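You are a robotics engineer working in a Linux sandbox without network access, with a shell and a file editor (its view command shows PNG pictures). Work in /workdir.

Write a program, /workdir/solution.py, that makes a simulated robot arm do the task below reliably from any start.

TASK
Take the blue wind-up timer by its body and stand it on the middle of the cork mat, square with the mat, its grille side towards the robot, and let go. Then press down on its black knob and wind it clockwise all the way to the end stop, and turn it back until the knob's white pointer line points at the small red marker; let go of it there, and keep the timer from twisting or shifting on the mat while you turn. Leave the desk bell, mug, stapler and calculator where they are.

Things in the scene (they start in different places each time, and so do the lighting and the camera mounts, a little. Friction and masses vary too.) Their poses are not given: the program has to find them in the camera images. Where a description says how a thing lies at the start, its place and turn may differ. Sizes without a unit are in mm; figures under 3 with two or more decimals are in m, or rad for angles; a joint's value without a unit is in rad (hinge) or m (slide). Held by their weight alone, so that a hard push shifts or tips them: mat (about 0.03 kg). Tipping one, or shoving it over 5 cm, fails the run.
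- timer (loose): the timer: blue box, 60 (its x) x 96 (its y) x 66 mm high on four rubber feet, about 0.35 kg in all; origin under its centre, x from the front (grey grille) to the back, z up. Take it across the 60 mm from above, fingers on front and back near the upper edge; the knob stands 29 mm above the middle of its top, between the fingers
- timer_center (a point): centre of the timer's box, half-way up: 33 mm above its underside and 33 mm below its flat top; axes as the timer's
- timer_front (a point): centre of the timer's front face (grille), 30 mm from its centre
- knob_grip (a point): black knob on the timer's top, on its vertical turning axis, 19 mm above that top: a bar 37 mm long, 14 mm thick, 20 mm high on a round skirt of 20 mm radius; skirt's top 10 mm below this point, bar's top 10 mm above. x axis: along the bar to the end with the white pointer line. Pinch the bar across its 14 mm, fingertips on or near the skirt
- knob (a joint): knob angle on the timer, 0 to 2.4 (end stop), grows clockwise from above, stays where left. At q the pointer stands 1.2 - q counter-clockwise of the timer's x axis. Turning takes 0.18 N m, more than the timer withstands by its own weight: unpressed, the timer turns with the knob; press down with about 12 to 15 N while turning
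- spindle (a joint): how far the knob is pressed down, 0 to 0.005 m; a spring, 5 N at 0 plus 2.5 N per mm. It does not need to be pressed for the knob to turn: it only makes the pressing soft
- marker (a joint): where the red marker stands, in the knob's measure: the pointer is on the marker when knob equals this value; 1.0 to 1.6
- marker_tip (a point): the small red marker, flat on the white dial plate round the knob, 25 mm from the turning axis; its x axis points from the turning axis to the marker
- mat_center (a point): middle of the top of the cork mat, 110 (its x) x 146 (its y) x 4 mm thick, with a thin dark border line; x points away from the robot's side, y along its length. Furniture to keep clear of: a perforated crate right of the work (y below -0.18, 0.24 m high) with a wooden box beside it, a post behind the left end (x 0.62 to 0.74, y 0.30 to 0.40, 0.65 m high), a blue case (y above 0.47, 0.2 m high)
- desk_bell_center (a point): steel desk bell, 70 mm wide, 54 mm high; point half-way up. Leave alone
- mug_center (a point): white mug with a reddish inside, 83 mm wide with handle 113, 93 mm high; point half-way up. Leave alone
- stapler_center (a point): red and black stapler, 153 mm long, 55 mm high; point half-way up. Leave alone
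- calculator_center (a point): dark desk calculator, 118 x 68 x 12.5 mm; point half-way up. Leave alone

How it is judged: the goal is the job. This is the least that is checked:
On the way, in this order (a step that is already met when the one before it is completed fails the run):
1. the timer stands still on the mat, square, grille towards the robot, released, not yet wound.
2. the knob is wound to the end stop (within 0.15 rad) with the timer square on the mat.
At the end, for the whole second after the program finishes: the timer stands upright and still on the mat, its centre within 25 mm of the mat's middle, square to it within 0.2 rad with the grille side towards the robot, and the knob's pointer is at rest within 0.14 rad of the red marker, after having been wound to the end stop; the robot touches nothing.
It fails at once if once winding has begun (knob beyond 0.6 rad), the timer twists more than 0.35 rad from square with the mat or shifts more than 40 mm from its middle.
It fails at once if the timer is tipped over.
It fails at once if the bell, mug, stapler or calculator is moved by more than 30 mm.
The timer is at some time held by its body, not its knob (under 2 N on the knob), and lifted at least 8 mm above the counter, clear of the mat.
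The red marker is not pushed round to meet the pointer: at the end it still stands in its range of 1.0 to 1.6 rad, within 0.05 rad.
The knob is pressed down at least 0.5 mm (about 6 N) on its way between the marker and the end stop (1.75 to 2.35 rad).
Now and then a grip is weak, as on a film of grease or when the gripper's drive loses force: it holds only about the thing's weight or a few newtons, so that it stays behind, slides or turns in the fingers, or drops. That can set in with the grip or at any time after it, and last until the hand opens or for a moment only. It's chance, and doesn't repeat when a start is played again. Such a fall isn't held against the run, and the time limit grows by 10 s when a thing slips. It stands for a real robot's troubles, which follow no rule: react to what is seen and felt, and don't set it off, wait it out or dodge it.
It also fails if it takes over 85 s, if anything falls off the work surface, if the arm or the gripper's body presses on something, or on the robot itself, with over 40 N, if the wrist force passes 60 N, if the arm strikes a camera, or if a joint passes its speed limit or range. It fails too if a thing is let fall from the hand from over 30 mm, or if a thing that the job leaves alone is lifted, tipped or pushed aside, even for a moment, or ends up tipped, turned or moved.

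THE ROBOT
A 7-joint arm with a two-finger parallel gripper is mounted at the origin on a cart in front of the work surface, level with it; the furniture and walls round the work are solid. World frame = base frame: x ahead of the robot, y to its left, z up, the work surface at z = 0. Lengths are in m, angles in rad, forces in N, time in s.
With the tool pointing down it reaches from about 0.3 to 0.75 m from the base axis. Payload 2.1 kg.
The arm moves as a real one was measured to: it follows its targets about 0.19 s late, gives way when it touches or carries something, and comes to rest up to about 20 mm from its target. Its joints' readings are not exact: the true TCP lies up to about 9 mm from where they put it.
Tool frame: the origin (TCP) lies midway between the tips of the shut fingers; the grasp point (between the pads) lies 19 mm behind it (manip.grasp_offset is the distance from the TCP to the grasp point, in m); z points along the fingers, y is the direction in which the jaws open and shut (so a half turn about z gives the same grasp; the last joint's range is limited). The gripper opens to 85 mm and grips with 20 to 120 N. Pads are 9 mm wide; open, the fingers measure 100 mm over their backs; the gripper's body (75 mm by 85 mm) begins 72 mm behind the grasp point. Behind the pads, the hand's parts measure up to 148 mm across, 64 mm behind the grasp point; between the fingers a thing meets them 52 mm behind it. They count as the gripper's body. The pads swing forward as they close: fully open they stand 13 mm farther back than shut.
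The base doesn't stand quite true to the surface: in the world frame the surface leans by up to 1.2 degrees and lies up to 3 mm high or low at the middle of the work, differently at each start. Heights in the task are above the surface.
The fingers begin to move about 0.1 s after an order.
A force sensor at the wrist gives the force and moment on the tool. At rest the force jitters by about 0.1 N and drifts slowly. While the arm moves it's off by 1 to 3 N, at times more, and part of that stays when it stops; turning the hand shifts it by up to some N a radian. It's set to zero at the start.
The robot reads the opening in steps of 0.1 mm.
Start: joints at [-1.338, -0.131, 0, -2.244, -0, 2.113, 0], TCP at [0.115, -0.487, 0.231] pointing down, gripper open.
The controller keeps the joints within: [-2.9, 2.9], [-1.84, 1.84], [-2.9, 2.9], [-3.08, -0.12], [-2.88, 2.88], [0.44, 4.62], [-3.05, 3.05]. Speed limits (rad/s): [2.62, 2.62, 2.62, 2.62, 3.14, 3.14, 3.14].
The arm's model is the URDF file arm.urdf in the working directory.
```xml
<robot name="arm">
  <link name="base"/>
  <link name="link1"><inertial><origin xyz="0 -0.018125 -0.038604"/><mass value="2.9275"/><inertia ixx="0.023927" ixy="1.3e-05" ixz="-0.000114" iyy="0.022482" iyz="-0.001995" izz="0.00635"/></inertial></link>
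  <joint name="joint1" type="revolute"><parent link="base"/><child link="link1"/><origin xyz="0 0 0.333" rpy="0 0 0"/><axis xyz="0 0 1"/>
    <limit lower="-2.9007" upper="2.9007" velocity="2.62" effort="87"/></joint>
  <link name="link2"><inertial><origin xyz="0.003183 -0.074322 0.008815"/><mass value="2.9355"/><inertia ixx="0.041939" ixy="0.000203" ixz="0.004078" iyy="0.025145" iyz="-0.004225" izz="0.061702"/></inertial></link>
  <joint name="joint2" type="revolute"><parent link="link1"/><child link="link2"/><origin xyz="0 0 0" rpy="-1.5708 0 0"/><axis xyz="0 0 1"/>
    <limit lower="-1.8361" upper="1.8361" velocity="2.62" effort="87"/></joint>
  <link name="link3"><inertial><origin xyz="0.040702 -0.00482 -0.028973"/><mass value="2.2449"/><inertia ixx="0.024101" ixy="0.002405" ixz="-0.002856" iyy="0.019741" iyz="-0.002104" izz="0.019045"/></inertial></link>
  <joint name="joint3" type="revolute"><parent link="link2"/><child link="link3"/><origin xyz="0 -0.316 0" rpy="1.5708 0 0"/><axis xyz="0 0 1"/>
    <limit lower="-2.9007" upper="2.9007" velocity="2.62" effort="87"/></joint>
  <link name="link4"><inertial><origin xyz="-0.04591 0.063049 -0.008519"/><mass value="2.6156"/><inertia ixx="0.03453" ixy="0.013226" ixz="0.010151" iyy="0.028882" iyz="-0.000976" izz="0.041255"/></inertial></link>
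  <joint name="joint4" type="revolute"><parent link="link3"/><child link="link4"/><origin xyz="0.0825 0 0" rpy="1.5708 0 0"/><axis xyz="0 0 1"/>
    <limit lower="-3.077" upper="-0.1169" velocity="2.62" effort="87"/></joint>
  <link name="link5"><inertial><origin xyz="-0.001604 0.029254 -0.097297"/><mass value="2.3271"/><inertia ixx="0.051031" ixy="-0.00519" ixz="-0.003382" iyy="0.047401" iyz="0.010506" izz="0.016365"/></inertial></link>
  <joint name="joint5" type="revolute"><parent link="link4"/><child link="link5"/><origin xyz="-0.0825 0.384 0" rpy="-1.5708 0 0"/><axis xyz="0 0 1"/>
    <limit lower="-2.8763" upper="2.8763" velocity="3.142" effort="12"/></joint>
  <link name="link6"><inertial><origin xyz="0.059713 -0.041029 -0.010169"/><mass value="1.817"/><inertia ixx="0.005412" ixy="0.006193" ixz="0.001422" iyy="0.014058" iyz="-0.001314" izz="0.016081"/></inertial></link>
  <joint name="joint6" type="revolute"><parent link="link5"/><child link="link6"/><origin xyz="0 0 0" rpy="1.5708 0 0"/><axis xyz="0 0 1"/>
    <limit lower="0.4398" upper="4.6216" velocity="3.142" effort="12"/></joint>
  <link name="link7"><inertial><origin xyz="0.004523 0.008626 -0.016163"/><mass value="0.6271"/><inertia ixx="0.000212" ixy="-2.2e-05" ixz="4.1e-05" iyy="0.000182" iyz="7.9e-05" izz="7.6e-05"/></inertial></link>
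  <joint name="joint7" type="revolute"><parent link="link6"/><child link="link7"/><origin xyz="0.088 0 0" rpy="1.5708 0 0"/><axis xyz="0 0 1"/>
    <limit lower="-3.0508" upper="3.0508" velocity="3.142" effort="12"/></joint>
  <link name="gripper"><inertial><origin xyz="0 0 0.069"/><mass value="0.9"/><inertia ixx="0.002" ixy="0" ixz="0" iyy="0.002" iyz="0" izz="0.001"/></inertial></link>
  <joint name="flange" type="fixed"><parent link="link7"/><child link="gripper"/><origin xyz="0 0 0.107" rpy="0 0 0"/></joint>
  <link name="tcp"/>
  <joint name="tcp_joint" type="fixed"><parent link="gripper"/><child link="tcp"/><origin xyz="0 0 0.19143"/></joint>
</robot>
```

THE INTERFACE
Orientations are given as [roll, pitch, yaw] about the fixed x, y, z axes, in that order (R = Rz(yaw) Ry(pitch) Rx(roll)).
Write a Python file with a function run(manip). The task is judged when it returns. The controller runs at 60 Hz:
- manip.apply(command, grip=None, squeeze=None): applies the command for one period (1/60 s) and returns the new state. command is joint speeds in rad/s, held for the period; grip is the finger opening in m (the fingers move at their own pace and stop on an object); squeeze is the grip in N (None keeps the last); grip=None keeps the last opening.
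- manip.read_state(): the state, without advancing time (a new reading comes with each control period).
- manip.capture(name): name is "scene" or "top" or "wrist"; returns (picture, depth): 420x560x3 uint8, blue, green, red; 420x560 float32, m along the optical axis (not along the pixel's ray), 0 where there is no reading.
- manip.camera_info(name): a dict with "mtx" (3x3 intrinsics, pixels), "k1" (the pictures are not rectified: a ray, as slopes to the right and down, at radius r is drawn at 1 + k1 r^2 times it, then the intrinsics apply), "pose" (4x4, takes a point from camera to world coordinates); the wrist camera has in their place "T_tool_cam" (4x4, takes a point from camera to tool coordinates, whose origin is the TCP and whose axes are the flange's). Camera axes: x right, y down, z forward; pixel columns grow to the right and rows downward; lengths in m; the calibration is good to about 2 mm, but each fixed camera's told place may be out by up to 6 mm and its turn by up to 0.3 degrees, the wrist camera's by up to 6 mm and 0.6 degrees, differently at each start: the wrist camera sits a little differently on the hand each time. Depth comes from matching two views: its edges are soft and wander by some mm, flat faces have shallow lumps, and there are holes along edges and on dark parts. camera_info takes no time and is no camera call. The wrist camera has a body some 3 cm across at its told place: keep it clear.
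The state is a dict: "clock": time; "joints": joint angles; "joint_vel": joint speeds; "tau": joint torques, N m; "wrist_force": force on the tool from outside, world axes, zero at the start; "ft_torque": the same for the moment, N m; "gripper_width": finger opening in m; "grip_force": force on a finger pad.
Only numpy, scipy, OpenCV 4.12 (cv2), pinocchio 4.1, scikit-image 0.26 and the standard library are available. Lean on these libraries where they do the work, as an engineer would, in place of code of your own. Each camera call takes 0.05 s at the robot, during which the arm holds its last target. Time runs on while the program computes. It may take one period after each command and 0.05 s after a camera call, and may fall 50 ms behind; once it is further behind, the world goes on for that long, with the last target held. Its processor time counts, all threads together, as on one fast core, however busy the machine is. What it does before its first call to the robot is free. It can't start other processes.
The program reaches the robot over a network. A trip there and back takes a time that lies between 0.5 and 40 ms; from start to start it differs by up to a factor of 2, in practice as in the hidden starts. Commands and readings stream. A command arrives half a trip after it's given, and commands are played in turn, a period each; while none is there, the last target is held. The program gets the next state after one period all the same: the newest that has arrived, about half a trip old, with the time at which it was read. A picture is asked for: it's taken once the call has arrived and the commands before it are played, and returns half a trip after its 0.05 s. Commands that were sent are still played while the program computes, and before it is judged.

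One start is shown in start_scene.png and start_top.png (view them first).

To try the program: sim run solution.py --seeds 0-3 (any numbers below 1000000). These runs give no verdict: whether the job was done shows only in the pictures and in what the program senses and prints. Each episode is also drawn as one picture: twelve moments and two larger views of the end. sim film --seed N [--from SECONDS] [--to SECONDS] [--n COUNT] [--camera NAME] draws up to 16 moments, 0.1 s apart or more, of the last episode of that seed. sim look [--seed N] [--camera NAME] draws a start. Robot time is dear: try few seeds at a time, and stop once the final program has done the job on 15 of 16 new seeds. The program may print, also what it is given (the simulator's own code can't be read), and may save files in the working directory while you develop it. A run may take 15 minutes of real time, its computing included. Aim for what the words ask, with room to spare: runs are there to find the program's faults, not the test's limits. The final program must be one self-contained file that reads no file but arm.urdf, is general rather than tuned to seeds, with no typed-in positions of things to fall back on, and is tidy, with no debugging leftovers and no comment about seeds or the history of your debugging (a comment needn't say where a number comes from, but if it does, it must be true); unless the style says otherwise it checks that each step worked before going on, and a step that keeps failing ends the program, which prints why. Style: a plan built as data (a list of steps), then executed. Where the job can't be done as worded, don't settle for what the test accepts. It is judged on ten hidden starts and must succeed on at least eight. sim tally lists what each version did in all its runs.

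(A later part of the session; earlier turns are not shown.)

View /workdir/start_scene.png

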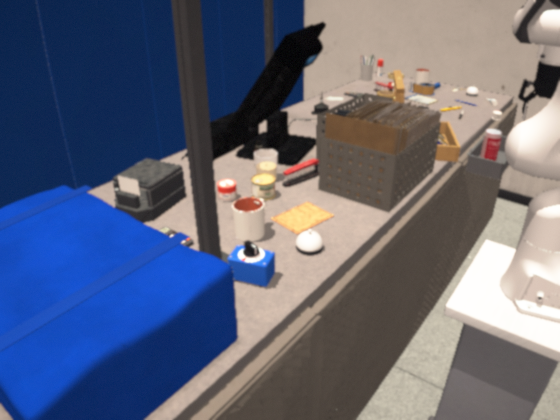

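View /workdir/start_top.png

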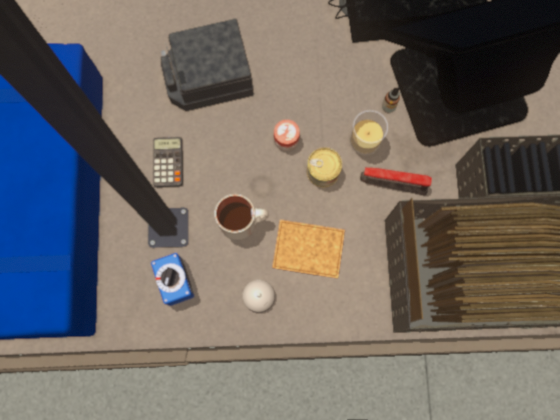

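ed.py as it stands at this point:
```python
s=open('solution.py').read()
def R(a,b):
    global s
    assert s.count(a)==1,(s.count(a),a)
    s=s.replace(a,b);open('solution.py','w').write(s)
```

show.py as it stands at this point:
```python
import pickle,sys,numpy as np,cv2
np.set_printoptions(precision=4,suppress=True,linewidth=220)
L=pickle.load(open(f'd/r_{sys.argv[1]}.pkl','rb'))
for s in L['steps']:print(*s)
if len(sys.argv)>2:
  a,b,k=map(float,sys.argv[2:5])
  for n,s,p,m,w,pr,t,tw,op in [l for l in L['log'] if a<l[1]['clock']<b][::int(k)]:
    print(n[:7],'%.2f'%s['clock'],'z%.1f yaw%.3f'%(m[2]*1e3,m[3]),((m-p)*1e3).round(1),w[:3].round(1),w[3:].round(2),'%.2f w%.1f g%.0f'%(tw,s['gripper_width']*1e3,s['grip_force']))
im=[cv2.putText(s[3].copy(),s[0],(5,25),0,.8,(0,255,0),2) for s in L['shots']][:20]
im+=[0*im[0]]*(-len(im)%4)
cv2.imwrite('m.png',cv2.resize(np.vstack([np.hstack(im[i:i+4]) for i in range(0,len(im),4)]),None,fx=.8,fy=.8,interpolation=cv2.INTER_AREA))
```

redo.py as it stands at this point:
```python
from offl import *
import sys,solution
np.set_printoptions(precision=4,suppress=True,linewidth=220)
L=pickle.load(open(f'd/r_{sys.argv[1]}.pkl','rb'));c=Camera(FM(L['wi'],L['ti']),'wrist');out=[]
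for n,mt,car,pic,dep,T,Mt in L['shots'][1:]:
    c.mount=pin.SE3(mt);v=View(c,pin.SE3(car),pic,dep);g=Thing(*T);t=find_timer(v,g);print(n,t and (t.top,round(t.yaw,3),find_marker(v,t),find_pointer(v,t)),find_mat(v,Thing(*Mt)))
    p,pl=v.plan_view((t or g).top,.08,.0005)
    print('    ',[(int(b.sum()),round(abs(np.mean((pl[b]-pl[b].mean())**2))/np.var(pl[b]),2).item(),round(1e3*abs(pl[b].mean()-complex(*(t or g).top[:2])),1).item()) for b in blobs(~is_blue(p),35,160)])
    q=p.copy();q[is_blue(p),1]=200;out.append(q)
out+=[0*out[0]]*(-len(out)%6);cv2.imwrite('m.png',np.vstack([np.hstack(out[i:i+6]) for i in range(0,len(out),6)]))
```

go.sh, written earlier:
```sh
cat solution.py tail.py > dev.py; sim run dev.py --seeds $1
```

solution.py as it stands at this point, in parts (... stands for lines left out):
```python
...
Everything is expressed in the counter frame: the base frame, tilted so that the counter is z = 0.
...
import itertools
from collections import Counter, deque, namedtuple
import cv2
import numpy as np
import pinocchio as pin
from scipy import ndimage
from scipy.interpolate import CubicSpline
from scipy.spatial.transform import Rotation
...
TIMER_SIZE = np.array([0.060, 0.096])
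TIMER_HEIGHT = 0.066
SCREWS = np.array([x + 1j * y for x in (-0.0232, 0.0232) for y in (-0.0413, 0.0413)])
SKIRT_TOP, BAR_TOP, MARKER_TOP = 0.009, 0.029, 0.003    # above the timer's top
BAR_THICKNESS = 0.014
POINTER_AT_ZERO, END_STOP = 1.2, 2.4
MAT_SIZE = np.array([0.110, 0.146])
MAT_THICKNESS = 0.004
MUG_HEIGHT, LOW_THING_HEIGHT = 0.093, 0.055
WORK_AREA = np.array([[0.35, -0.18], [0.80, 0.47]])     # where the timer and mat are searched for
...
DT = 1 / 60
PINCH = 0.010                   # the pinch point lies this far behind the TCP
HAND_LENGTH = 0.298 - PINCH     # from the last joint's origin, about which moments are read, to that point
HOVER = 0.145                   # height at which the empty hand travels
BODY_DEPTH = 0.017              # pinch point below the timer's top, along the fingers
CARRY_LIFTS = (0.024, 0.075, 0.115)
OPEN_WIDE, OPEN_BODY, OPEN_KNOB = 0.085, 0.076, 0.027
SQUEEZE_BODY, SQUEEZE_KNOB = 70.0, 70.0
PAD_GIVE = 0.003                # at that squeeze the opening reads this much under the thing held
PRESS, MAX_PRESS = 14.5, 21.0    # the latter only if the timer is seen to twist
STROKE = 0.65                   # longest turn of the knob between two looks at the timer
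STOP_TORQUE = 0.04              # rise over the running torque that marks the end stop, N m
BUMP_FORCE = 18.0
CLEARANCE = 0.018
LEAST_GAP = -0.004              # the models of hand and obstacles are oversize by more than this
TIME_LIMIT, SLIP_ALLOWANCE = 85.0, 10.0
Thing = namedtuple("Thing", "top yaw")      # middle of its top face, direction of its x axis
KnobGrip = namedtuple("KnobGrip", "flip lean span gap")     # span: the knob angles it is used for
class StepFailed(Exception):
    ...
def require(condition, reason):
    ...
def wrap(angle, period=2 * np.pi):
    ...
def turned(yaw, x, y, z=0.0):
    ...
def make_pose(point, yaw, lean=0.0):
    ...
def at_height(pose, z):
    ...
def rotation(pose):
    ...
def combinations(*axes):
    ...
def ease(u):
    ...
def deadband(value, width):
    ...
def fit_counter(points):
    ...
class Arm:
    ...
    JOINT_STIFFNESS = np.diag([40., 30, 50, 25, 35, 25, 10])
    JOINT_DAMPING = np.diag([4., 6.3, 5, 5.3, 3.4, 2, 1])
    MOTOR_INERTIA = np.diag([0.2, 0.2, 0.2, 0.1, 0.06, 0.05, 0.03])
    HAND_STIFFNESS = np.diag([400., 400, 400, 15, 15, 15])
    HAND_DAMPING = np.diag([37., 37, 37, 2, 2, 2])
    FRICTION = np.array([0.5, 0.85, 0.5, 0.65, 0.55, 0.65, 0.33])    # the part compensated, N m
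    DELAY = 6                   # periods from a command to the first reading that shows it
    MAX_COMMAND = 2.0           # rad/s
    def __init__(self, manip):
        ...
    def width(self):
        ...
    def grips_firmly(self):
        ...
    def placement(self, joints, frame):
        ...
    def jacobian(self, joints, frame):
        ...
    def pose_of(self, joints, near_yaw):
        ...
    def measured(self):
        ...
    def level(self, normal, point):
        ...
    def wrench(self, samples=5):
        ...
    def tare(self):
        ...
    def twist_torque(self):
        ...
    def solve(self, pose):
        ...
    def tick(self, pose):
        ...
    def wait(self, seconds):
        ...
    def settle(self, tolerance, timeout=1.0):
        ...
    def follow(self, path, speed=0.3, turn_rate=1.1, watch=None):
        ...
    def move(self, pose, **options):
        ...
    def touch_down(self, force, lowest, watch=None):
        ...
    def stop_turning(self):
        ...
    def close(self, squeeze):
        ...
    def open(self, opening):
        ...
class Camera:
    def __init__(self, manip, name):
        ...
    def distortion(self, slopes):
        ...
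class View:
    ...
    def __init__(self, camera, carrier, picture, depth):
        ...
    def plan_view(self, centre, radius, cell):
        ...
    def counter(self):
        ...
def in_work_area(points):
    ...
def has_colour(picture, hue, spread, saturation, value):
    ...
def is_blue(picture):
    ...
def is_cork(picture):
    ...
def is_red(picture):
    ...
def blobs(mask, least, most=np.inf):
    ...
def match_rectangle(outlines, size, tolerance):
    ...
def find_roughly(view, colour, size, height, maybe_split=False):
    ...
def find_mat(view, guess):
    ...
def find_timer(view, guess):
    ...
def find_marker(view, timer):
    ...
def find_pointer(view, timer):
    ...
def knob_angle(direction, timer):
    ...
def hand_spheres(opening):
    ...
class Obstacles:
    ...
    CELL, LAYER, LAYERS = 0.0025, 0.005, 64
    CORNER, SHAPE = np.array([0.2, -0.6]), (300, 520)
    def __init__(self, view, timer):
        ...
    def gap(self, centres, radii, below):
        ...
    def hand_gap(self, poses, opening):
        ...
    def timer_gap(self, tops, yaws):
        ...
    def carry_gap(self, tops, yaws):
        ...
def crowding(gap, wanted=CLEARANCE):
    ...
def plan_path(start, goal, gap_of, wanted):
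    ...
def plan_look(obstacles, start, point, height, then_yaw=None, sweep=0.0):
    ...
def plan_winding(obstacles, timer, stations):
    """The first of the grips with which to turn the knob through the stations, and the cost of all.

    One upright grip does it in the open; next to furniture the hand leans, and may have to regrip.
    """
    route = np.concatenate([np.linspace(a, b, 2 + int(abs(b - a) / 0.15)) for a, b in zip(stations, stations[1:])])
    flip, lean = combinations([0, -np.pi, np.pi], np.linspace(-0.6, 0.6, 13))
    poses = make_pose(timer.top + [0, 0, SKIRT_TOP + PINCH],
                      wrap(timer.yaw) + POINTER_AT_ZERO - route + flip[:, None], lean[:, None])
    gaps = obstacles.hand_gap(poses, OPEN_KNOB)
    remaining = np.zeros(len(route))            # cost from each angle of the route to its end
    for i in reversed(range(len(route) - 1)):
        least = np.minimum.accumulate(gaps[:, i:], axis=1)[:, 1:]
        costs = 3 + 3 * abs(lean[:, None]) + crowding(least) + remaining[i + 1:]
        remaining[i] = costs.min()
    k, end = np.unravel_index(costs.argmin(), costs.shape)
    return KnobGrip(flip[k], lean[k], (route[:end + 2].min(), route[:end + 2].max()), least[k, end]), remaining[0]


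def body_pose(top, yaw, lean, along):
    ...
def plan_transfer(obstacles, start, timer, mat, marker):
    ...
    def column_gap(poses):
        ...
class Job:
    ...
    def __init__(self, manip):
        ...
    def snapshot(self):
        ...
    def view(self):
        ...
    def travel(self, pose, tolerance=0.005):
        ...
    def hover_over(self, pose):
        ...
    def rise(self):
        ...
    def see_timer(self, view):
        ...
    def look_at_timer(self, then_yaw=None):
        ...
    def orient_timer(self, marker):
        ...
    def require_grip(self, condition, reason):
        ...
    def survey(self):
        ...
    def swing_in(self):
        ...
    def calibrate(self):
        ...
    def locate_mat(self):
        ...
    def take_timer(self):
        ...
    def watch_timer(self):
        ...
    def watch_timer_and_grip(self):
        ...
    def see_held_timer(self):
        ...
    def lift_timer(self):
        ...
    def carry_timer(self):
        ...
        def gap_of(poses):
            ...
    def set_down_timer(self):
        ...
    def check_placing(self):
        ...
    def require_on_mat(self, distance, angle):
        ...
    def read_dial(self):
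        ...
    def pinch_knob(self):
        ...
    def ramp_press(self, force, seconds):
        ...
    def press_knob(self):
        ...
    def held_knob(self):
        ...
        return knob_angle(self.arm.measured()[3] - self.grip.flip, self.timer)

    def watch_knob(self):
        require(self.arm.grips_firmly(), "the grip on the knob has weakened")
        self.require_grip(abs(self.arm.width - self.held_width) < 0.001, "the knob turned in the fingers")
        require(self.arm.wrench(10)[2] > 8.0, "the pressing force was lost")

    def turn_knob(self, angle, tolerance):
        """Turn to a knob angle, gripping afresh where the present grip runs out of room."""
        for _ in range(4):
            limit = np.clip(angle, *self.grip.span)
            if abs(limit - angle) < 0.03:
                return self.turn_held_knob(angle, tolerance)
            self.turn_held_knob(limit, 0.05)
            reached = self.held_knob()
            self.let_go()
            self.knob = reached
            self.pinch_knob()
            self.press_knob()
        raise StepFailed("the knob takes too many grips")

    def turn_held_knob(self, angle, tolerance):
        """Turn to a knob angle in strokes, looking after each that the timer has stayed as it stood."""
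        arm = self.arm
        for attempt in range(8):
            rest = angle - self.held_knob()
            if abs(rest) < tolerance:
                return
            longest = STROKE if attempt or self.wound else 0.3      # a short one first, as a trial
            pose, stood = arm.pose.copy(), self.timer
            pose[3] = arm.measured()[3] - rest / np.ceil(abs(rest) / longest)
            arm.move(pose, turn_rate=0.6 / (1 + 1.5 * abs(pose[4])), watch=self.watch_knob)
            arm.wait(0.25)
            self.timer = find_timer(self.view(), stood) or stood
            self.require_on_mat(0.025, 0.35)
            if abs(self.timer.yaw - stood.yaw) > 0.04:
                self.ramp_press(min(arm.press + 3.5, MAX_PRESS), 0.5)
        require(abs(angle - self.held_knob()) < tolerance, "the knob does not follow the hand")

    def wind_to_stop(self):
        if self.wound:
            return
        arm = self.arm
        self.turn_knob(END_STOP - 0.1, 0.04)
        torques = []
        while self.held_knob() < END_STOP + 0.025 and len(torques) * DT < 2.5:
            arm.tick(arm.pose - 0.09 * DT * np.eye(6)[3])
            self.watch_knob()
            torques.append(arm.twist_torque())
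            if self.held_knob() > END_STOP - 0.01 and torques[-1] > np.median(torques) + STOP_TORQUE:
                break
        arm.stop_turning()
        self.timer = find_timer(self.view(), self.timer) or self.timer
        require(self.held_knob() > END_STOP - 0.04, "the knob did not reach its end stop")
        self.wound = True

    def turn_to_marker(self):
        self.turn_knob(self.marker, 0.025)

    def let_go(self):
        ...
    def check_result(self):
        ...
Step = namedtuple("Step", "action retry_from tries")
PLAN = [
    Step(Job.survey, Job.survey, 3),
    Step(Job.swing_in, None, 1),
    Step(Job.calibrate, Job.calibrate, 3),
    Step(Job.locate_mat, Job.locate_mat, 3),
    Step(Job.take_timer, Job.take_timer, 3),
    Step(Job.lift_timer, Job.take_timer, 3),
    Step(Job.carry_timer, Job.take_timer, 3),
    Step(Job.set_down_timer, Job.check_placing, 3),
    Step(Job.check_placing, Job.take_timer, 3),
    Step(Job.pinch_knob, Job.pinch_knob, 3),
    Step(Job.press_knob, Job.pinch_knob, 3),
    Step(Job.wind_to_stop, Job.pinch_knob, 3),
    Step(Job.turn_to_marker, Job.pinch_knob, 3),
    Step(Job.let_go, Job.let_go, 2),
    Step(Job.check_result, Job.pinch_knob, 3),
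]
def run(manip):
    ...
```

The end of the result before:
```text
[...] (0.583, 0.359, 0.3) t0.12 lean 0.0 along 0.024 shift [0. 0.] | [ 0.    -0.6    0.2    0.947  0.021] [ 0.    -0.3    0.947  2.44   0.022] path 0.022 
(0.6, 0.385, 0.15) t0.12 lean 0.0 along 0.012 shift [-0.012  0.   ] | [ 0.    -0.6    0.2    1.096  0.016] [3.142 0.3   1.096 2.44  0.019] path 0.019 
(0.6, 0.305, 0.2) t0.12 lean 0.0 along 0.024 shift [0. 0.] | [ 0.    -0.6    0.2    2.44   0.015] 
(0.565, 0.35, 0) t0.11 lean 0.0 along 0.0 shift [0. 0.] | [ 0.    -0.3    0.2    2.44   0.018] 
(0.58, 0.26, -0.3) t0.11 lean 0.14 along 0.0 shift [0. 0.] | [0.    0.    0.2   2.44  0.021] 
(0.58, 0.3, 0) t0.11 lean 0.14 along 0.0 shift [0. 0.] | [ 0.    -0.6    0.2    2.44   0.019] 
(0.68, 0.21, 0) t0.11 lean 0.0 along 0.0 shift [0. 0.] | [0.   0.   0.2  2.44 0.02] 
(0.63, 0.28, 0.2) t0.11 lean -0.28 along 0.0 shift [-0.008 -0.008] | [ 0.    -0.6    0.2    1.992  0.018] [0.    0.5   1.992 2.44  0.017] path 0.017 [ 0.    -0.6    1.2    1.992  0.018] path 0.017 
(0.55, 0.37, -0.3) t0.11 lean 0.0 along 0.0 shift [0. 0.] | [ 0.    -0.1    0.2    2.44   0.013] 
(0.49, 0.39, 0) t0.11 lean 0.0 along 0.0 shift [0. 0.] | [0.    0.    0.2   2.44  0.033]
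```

```bash
cd /workdir; python3 - <<'E'
from ed import R
import ed
def between(a,b): return ed.s[ed.s.index(a):ed.s.index(b)]
R(between('    def turn_knob','        """Turn to a knob angle in strokes'),'''    def regrip_for(self, angle):
        """While the grip has no room to reach a knob angle, turn as far as it has and grip afresh."""
        for _ in range(4):
            limit = np.clip(angle, *self.grip.span)
            if abs(limit - angle) < 0.03:
                return
            self.turn_knob(limit, 0.05)
            reached = self.held_knob()
            self.let_go()
            self.knob = reached
            self.pinch_knob()
            self.press_knob()
        raise StepFailed("the knob takes too many grips")

    def turn_knob(self, angle, tolerance):
''')
R('        self.turn_knob(END_STOP - 0.1','        self.regrip_for(END_STOP)\n        self.turn_knob(END_STOP - 0.1')
R('        self.turn_knob(self.marker','        self.regrip_for(self.marker)\n        self.turn_knob(self.marker')
R('costs = 3 + 3','costs = 4.5 + 3')
E
for s in 6 10 47; do sh go.sh $s; done
```

```text
seed 6: ran (42.7 s, 0.9 s of it while the program computed)
  peaks (forces smoothed over 0.04 s; joint_speed as a share of its limit): {'wrist_N': 17.05, 'joint_speed': 0.59}
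  printed:
        plan_transfer take [ 0.5212  0.0792  0.0499  1.2962 -0.28    0.    ] off [ 0.      0.     -0.0163] shift [ 0.    -0.006] mat [0.6601 0.2624 0.0059]
        plan_path not clear
        plan_winding [ 0.     -0.6     0.1875  1.173   0.0145]
        plan_winding [ 0.      0.2     1.0831  2.44   -0.01  ]
    wind_to_stop failed at 37.3 s: there is no room for the hand to turn the knob
        plan_winding [ 0.      0.2     1.0831  2.44   -0.0076]
    pinch_knob failed at 40.0 s: there is no room for the hand to turn the knob
        plan_winding [ 0.      0.2     1.0831  2.44   -0.0075]
    pinch_knob failed at 40.6 s: there is no room for the hand to turn the knob
        plan_winding [ 0.      0.2     1.0831  2.44   -0.0075]
    pinch_knob failed at 41.1 s: there is no room for the hand to turn the knob
    Stopping: pinch_knob keeps failing
    key 912936 mingap (10, 'wind_to_stop') shift [-0.0057  0.008 ] cam [-0.0011  0.0038  0.    ] F [-2.89 -1.21 -1.18 -0.15] [ 0.33  2.21 17.03  0.24]
seed 6 drawn, picture: /workdir/pics/film_8_6.png
1 run
seed 10: ran (26.95 s, 0.7 s of it while the program computed)
  peaks (forces smoothed over 0.04 s; joint_speed as a share of its limit): {'wrist_N': 12.54, 'joint_speed': 0.6}
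  printed:
        plan_transfer take [ 0.4976 -0.0294  0.0492  2.0134  0.14    0.    ] off [-0.0103  0.0217 -0.0168] shift [-0.012  0.012] mat [0.6189 0.3434 0.0083]
        find_pointer NONE
        find_pointer NONE
    pinch_knob failed at 24.4 s: the pointer line is not in view
        find_pointer NONE
    pinch_knob failed at 24.9 s: the pointer line is not in view
        find_pointer NONE
    pinch_knob failed at 25.4 s: the pointer line is not in view
    Stopping: pinch_knob keeps failing
    key 952398 mingap (15, 'set_down_timer') shift [-0.0065  0.0108] cam [-0.0043 -0.0015  0.    ] F [0. 0. 0. 0.] [0. 0. 0. 0.]
seed 10 drawn, picture: /workdir/pics/film_9_10.png
1 run
seed 47: ran (63.08 s, 0.98 s of it while the program computed)
  peaks (forces smoothed over 0.04 s; joint_speed as a share of its limit): {'wrist_N': 17.37, 'joint_speed': 0.63}
  printed:
        plan_transfer take [0.5334 0.1005 0.049  1.2231 0.     0.    ] off [-0.0041 -0.0113 -0.017 ] shift [-0.006  0.   ] mat [0.601  0.3728 0.0069]
        plan_path not clear
        find_pointer NONE
        plan_winding [ 0.     -0.5     0.3283  1.173   0.0174]
        plan_winding [3.1416 0.3    1.1702 2.44   0.02  ]
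        find_mat NONE
    Done: knob at 1.585, marker at 1.568; the timer stands 6.5 mm from the mat's middle, -0.001 rad from square.
    key 778719 mingap (-1000, 'wind_to_stop') shift [-0.0038  0.0121] cam [ 0.0018 -0.0007  0.    ] F [-2.62 -2.46 -1.48 -0.24] [ 3.94  2.38 17.43  0.3 ]
seed 47 drawn, picture: /workdir/pics/film_10_47.png
1 run
```

```bash
cd /workdir; python3 show.py 912936; python3 show.py 778719; cp m.png m2.png; python3 redo.py 952398 | cut -c1-200; python3 - <<'E'
import pickle,numpy as np
np.set_printoptions(precision=2,suppress=True)
for k in('778719','912936'):
    L=pickle.load(open(f'/workdir/d/r_{k}.pkl','rb'))['log'];Q=np.array([l[1]['joints'] for l in L]);print(Q.min(0),Q.max(0))
E
```

View /workdir/m.png

View /workdir/m2.png

```text
survey 0.0 [ 0.5174  0.0849  0.066  -0.2627] [ 0.6544  0.2703  0.004  -0.1157] None None 0.085344
swing_in 2.6 [ 0.5174  0.0849  0.066  -0.2627] [ 0.6544  0.2703  0.004  -0.1157] None None 0.085008
calibrate 6.5 [ 0.5212  0.0792  0.0662 -0.2746] [ 0.6544  0.2703  0.004  -0.1157] None 1.06915368175829 0.085008
locate_mat 8.9 [ 0.5212  0.0792  0.0662 -0.2746] [ 0.6601  0.2624  0.0059 -0.1342] None 1.06915368175829 0.085008
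take_timer 13.9 [ 0.52    0.0786  0.0652 -0.2755] [ 0.6601  0.2624  0.0059 -0.1342] None 1.06915368175829 0.056784
lift_timer 14.9 [ 0.5206  0.0814  0.0871 -0.2687] [ 0.6601  0.2624  0.0059 -0.1342] None 1.06915368175829 0.056784
carry_timer 18.4 [ 0.6612  0.2568  0.0903 -0.1379] [ 0.6601  0.2624  0.0059 -0.1342] None 1.06915368175829 0.056784
set_down_timer 22.5 [ 0.6603  0.2566  0.07   -0.1335] [ 0.6601  0.2624  0.0059 -0.1342] None 1.06915368175829 0.076048
check_placing 23.3 [ 0.66    0.2548  0.0703 -0.1313] [ 0.6594  0.2613  0.0048 -0.1335] 0.18752390251190199 1.083061766346867 0.076048
pinch_knob 30.4 [ 0.6588  0.2556  0.0696 -0.1306] [ 0.6594  0.2613  0.0048 -0.1335] 0.18752390251190199 1.083061766346867 0.01064
press_knob 31.1 [ 0.6588  0.2556  0.0696 -0.1306] [ 0.6594  0.2613  0.0048 -0.1335] 0.18752390251190199 1.083061766346867 0.01064
wind_to_stop 37.3 [ 0.6587  0.2591  0.0727 -0.1333] [ 0.6594  0.2613  0.0048 -0.1335] 1.170222974394292 1.083061766346867 0.026992
pinch_knob 40.0 [ 0.6617  0.2549  0.0704 -0.134 ] [ 0.6612  0.2617  0.0046 -0.1364] 1.1638055639431946 1.083061766346867 0.026992
pinch_knob 40.6 [ 0.6616  0.2549  0.0703 -0.1346] [ 0.6611  0.2618  0.0046 -0.135 ] 1.1604839611904956 1.083061766346867 0.026992
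pinch_knob 41.1 [ 0.6617  0.2548  0.0703 -0.1355] [ 0.6612  0.2617  0.0046 -0.1355] 1.163995791543872 1.083061766346867 0.026992
survey 0.0 [ 0.5361  0.1247  0.066  -0.3327] [0.5972 0.3849 0.004  0.2511] None None 0.085344
swing_in 2.7 [ 0.5361  0.1247  0.066  -0.3327] [0.5972 0.3849 0.004  0.2511] None None 0.085008
calibrate 7.3 [0.5375 0.1118 0.066  2.7939] [0.5972 0.3849 0.004  0.2511] None 1.5669258256868785 0.085008
locate_mat 9.4 [0.5375 0.1118 0.066  2.7939] [0.601  0.3728 0.0069 0.2344] None 1.5669258256868785 0.085008
take_timer 14.3 [0.5374 0.112  0.0655 2.796 ] [0.601  0.3728 0.0069 0.2344] None 1.5669258256868785 0.057344
lift_timer 15.3 [0.537  0.1129 0.0869 2.7967] [0.601  0.3728 0.0069 0.2344] None 1.5669258256868785 0.057344
carry_timer 20.3 [0.5959 0.3734 0.0913 0.2344] [0.601  0.3728 0.0069 0.2344] None 1.5669258256868785 0.057344
set_down_timer 24.6 [0.5946 0.3727 0.0713 0.2342] [0.601  0.3728 0.0069 0.2344] None 1.5669258256868785 0.076048
check_placing 28.4 [0.5949 0.3729 0.0723 0.2302] [0.6008 0.3732 0.0067 0.2375] None 1.5678629756085958 0.076048
pinch_knob 35.1 [0.5949 0.3753 0.0716 0.2296] [0.6009 0.3733 0.0067 0.2365] 0.3282638842904102 1.5678629756085958 0.010528
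press_knob 35.8 [0.5949 0.3753 0.0716 0.2296] [0.6009 0.3733 0.0067 0.2365] 0.3282638842904102 1.5678629756085958 0.010528
wind_to_stop 55.4 [0.5951 0.3742 0.0721 0.2245] [0.6009 0.3733 0.0067 0.2365] 1.1702049691070002 1.5678629756085958 0.010416
turn_to_marker 58.0 [0.5945 0.3748 0.0712 0.2295] [0.6009 0.3733 0.0067 0.2365] 1.1702049691070002 1.5678629756085958 0.010416
let_go 60.2 [0.5945 0.3748 0.0712 0.2295] [0.6009 0.3733 0.0067 0.2365] None 1.5678629756085958 0.026992
check_result 61.5 [0.5944 0.3732 0.072  0.2354] [0.6009 0.3733 0.0067 0.2365] 1.5854921296633118 1.5678629756085958 0.026992
calibrate (array([ 0.5078, -0.0511,  0.0661]), np.float64(0.444), np.float64(0.48938105761164974), np.float64(1.533594751103157)) None
     [(78, 0.07, 46.9), (74, 0.05, 46.9), (71, 0.03, 47.0), (71, 0.07, 47.0)]
calibrate (array([ 0.5078, -0.0511,  0.066 ]), np.float64(0.443), np.float64(0.4657119964931398), None) None
     [(71, 0.05, 47.1), (69, 0.04, 46.9), (68, 0.06, 46.9), (66, 0.17, 46.9)]
locate_mat None Thing(top=array([0.6188, 0.3434, 0.0083]), yaw=np.float64(0.22449705633214112))
     []
take_timer (array([ 0.5082, -0.0507,  0.066 ]), np.float64(0.445), np.float64(0.47163462140611406), np.float64(1.5521118945742824)) None
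     [(76, 0.04, 47.0), (71, 0.07, 46.9), (65, 0.06, 47.0), (64, 0.09, 47.0)]
lift_timer (array([ 0.5071, -0.051 ,  0.0874]), np.float64(0.441), np.float64(0.4619848797990909), np.float64(1.5240878857671856)) None
     [(69, 0.02, 47.0), (67, 0.02, 47.1), (66, 0.03, 47.1)]
set_down_timer (array([0.6067, 0.357 , 0.093 ]), np.float64(0.222), np.float64(0.24083541383835266), np.float64(1.2977460056580892)) None
     [(73, 0.03, 47.1), (67, 0.04, 47.1), (66, 0.06, 47.0)]
check_placing (array([0.6071, 0.3553, 0.0738]), np.float64(0.222), np.float64(0.25317335317152806), None) Thing(top=array([0.6186, 0.3437, 0.0084]), yaw=np.float64(0.22679870994899898))
     [(77, 0.07, 46.8), (69, 0.0, 47.1), (67, 0.06, 46.9), (64, 0.06, 46.9)]
pinch_knob (array([0.607 , 0.3555, 0.0738]), np.float64(0.223), np.float64(0.25217084444920124), None) Thing(top=array([0.6185, 0.3438, 0.0084]), yaw=np.float64(0.2267986267252149))
     [(75, 0.01, 47.0), (68, 0.03, 47.1), (67, 0.04, 47.0), (65, 0.08, 46.9)]
pinch_knob (array([0.607 , 0.3555, 0.0739]), np.float64(0.223), np.float64(0.252566201883901), None) Thing(top=array([0.6185, 0.3437, 0.0083]), yaw=np.float64(0.22601747164322417))
     [(74, 0.05, 46.9), (69, 0.03, 47.1), (66, 0.04, 46.9), (61, 0.08, 47.0)]
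pinch_knob (array([0.607 , 0.3555, 0.0739]), np.float64(0.222), np.float64(0.2501486784308627), None) Thing(top=array([0.6185, 0.3438, 0.0084]), yaw=np.float64(0.22595916506010827))
     [(75, 0.09, 46.9), (72, 0.06, 47.0), (69, 0.06, 47.1), (63, 0.06, 47.0)]
[-1.34 -0.66 -0.57 -2.66 -0.45  1.87 -2.64] [ 1.19  0.74  0.39 -1.14  0.78  3.03  1.93]
[-1.34 -0.62 -0.81 -2.64 -0.23  1.9  -2.56] [ 1.28  0.7   0.36 -1.34  1.12  3.16  0.8 ]
```

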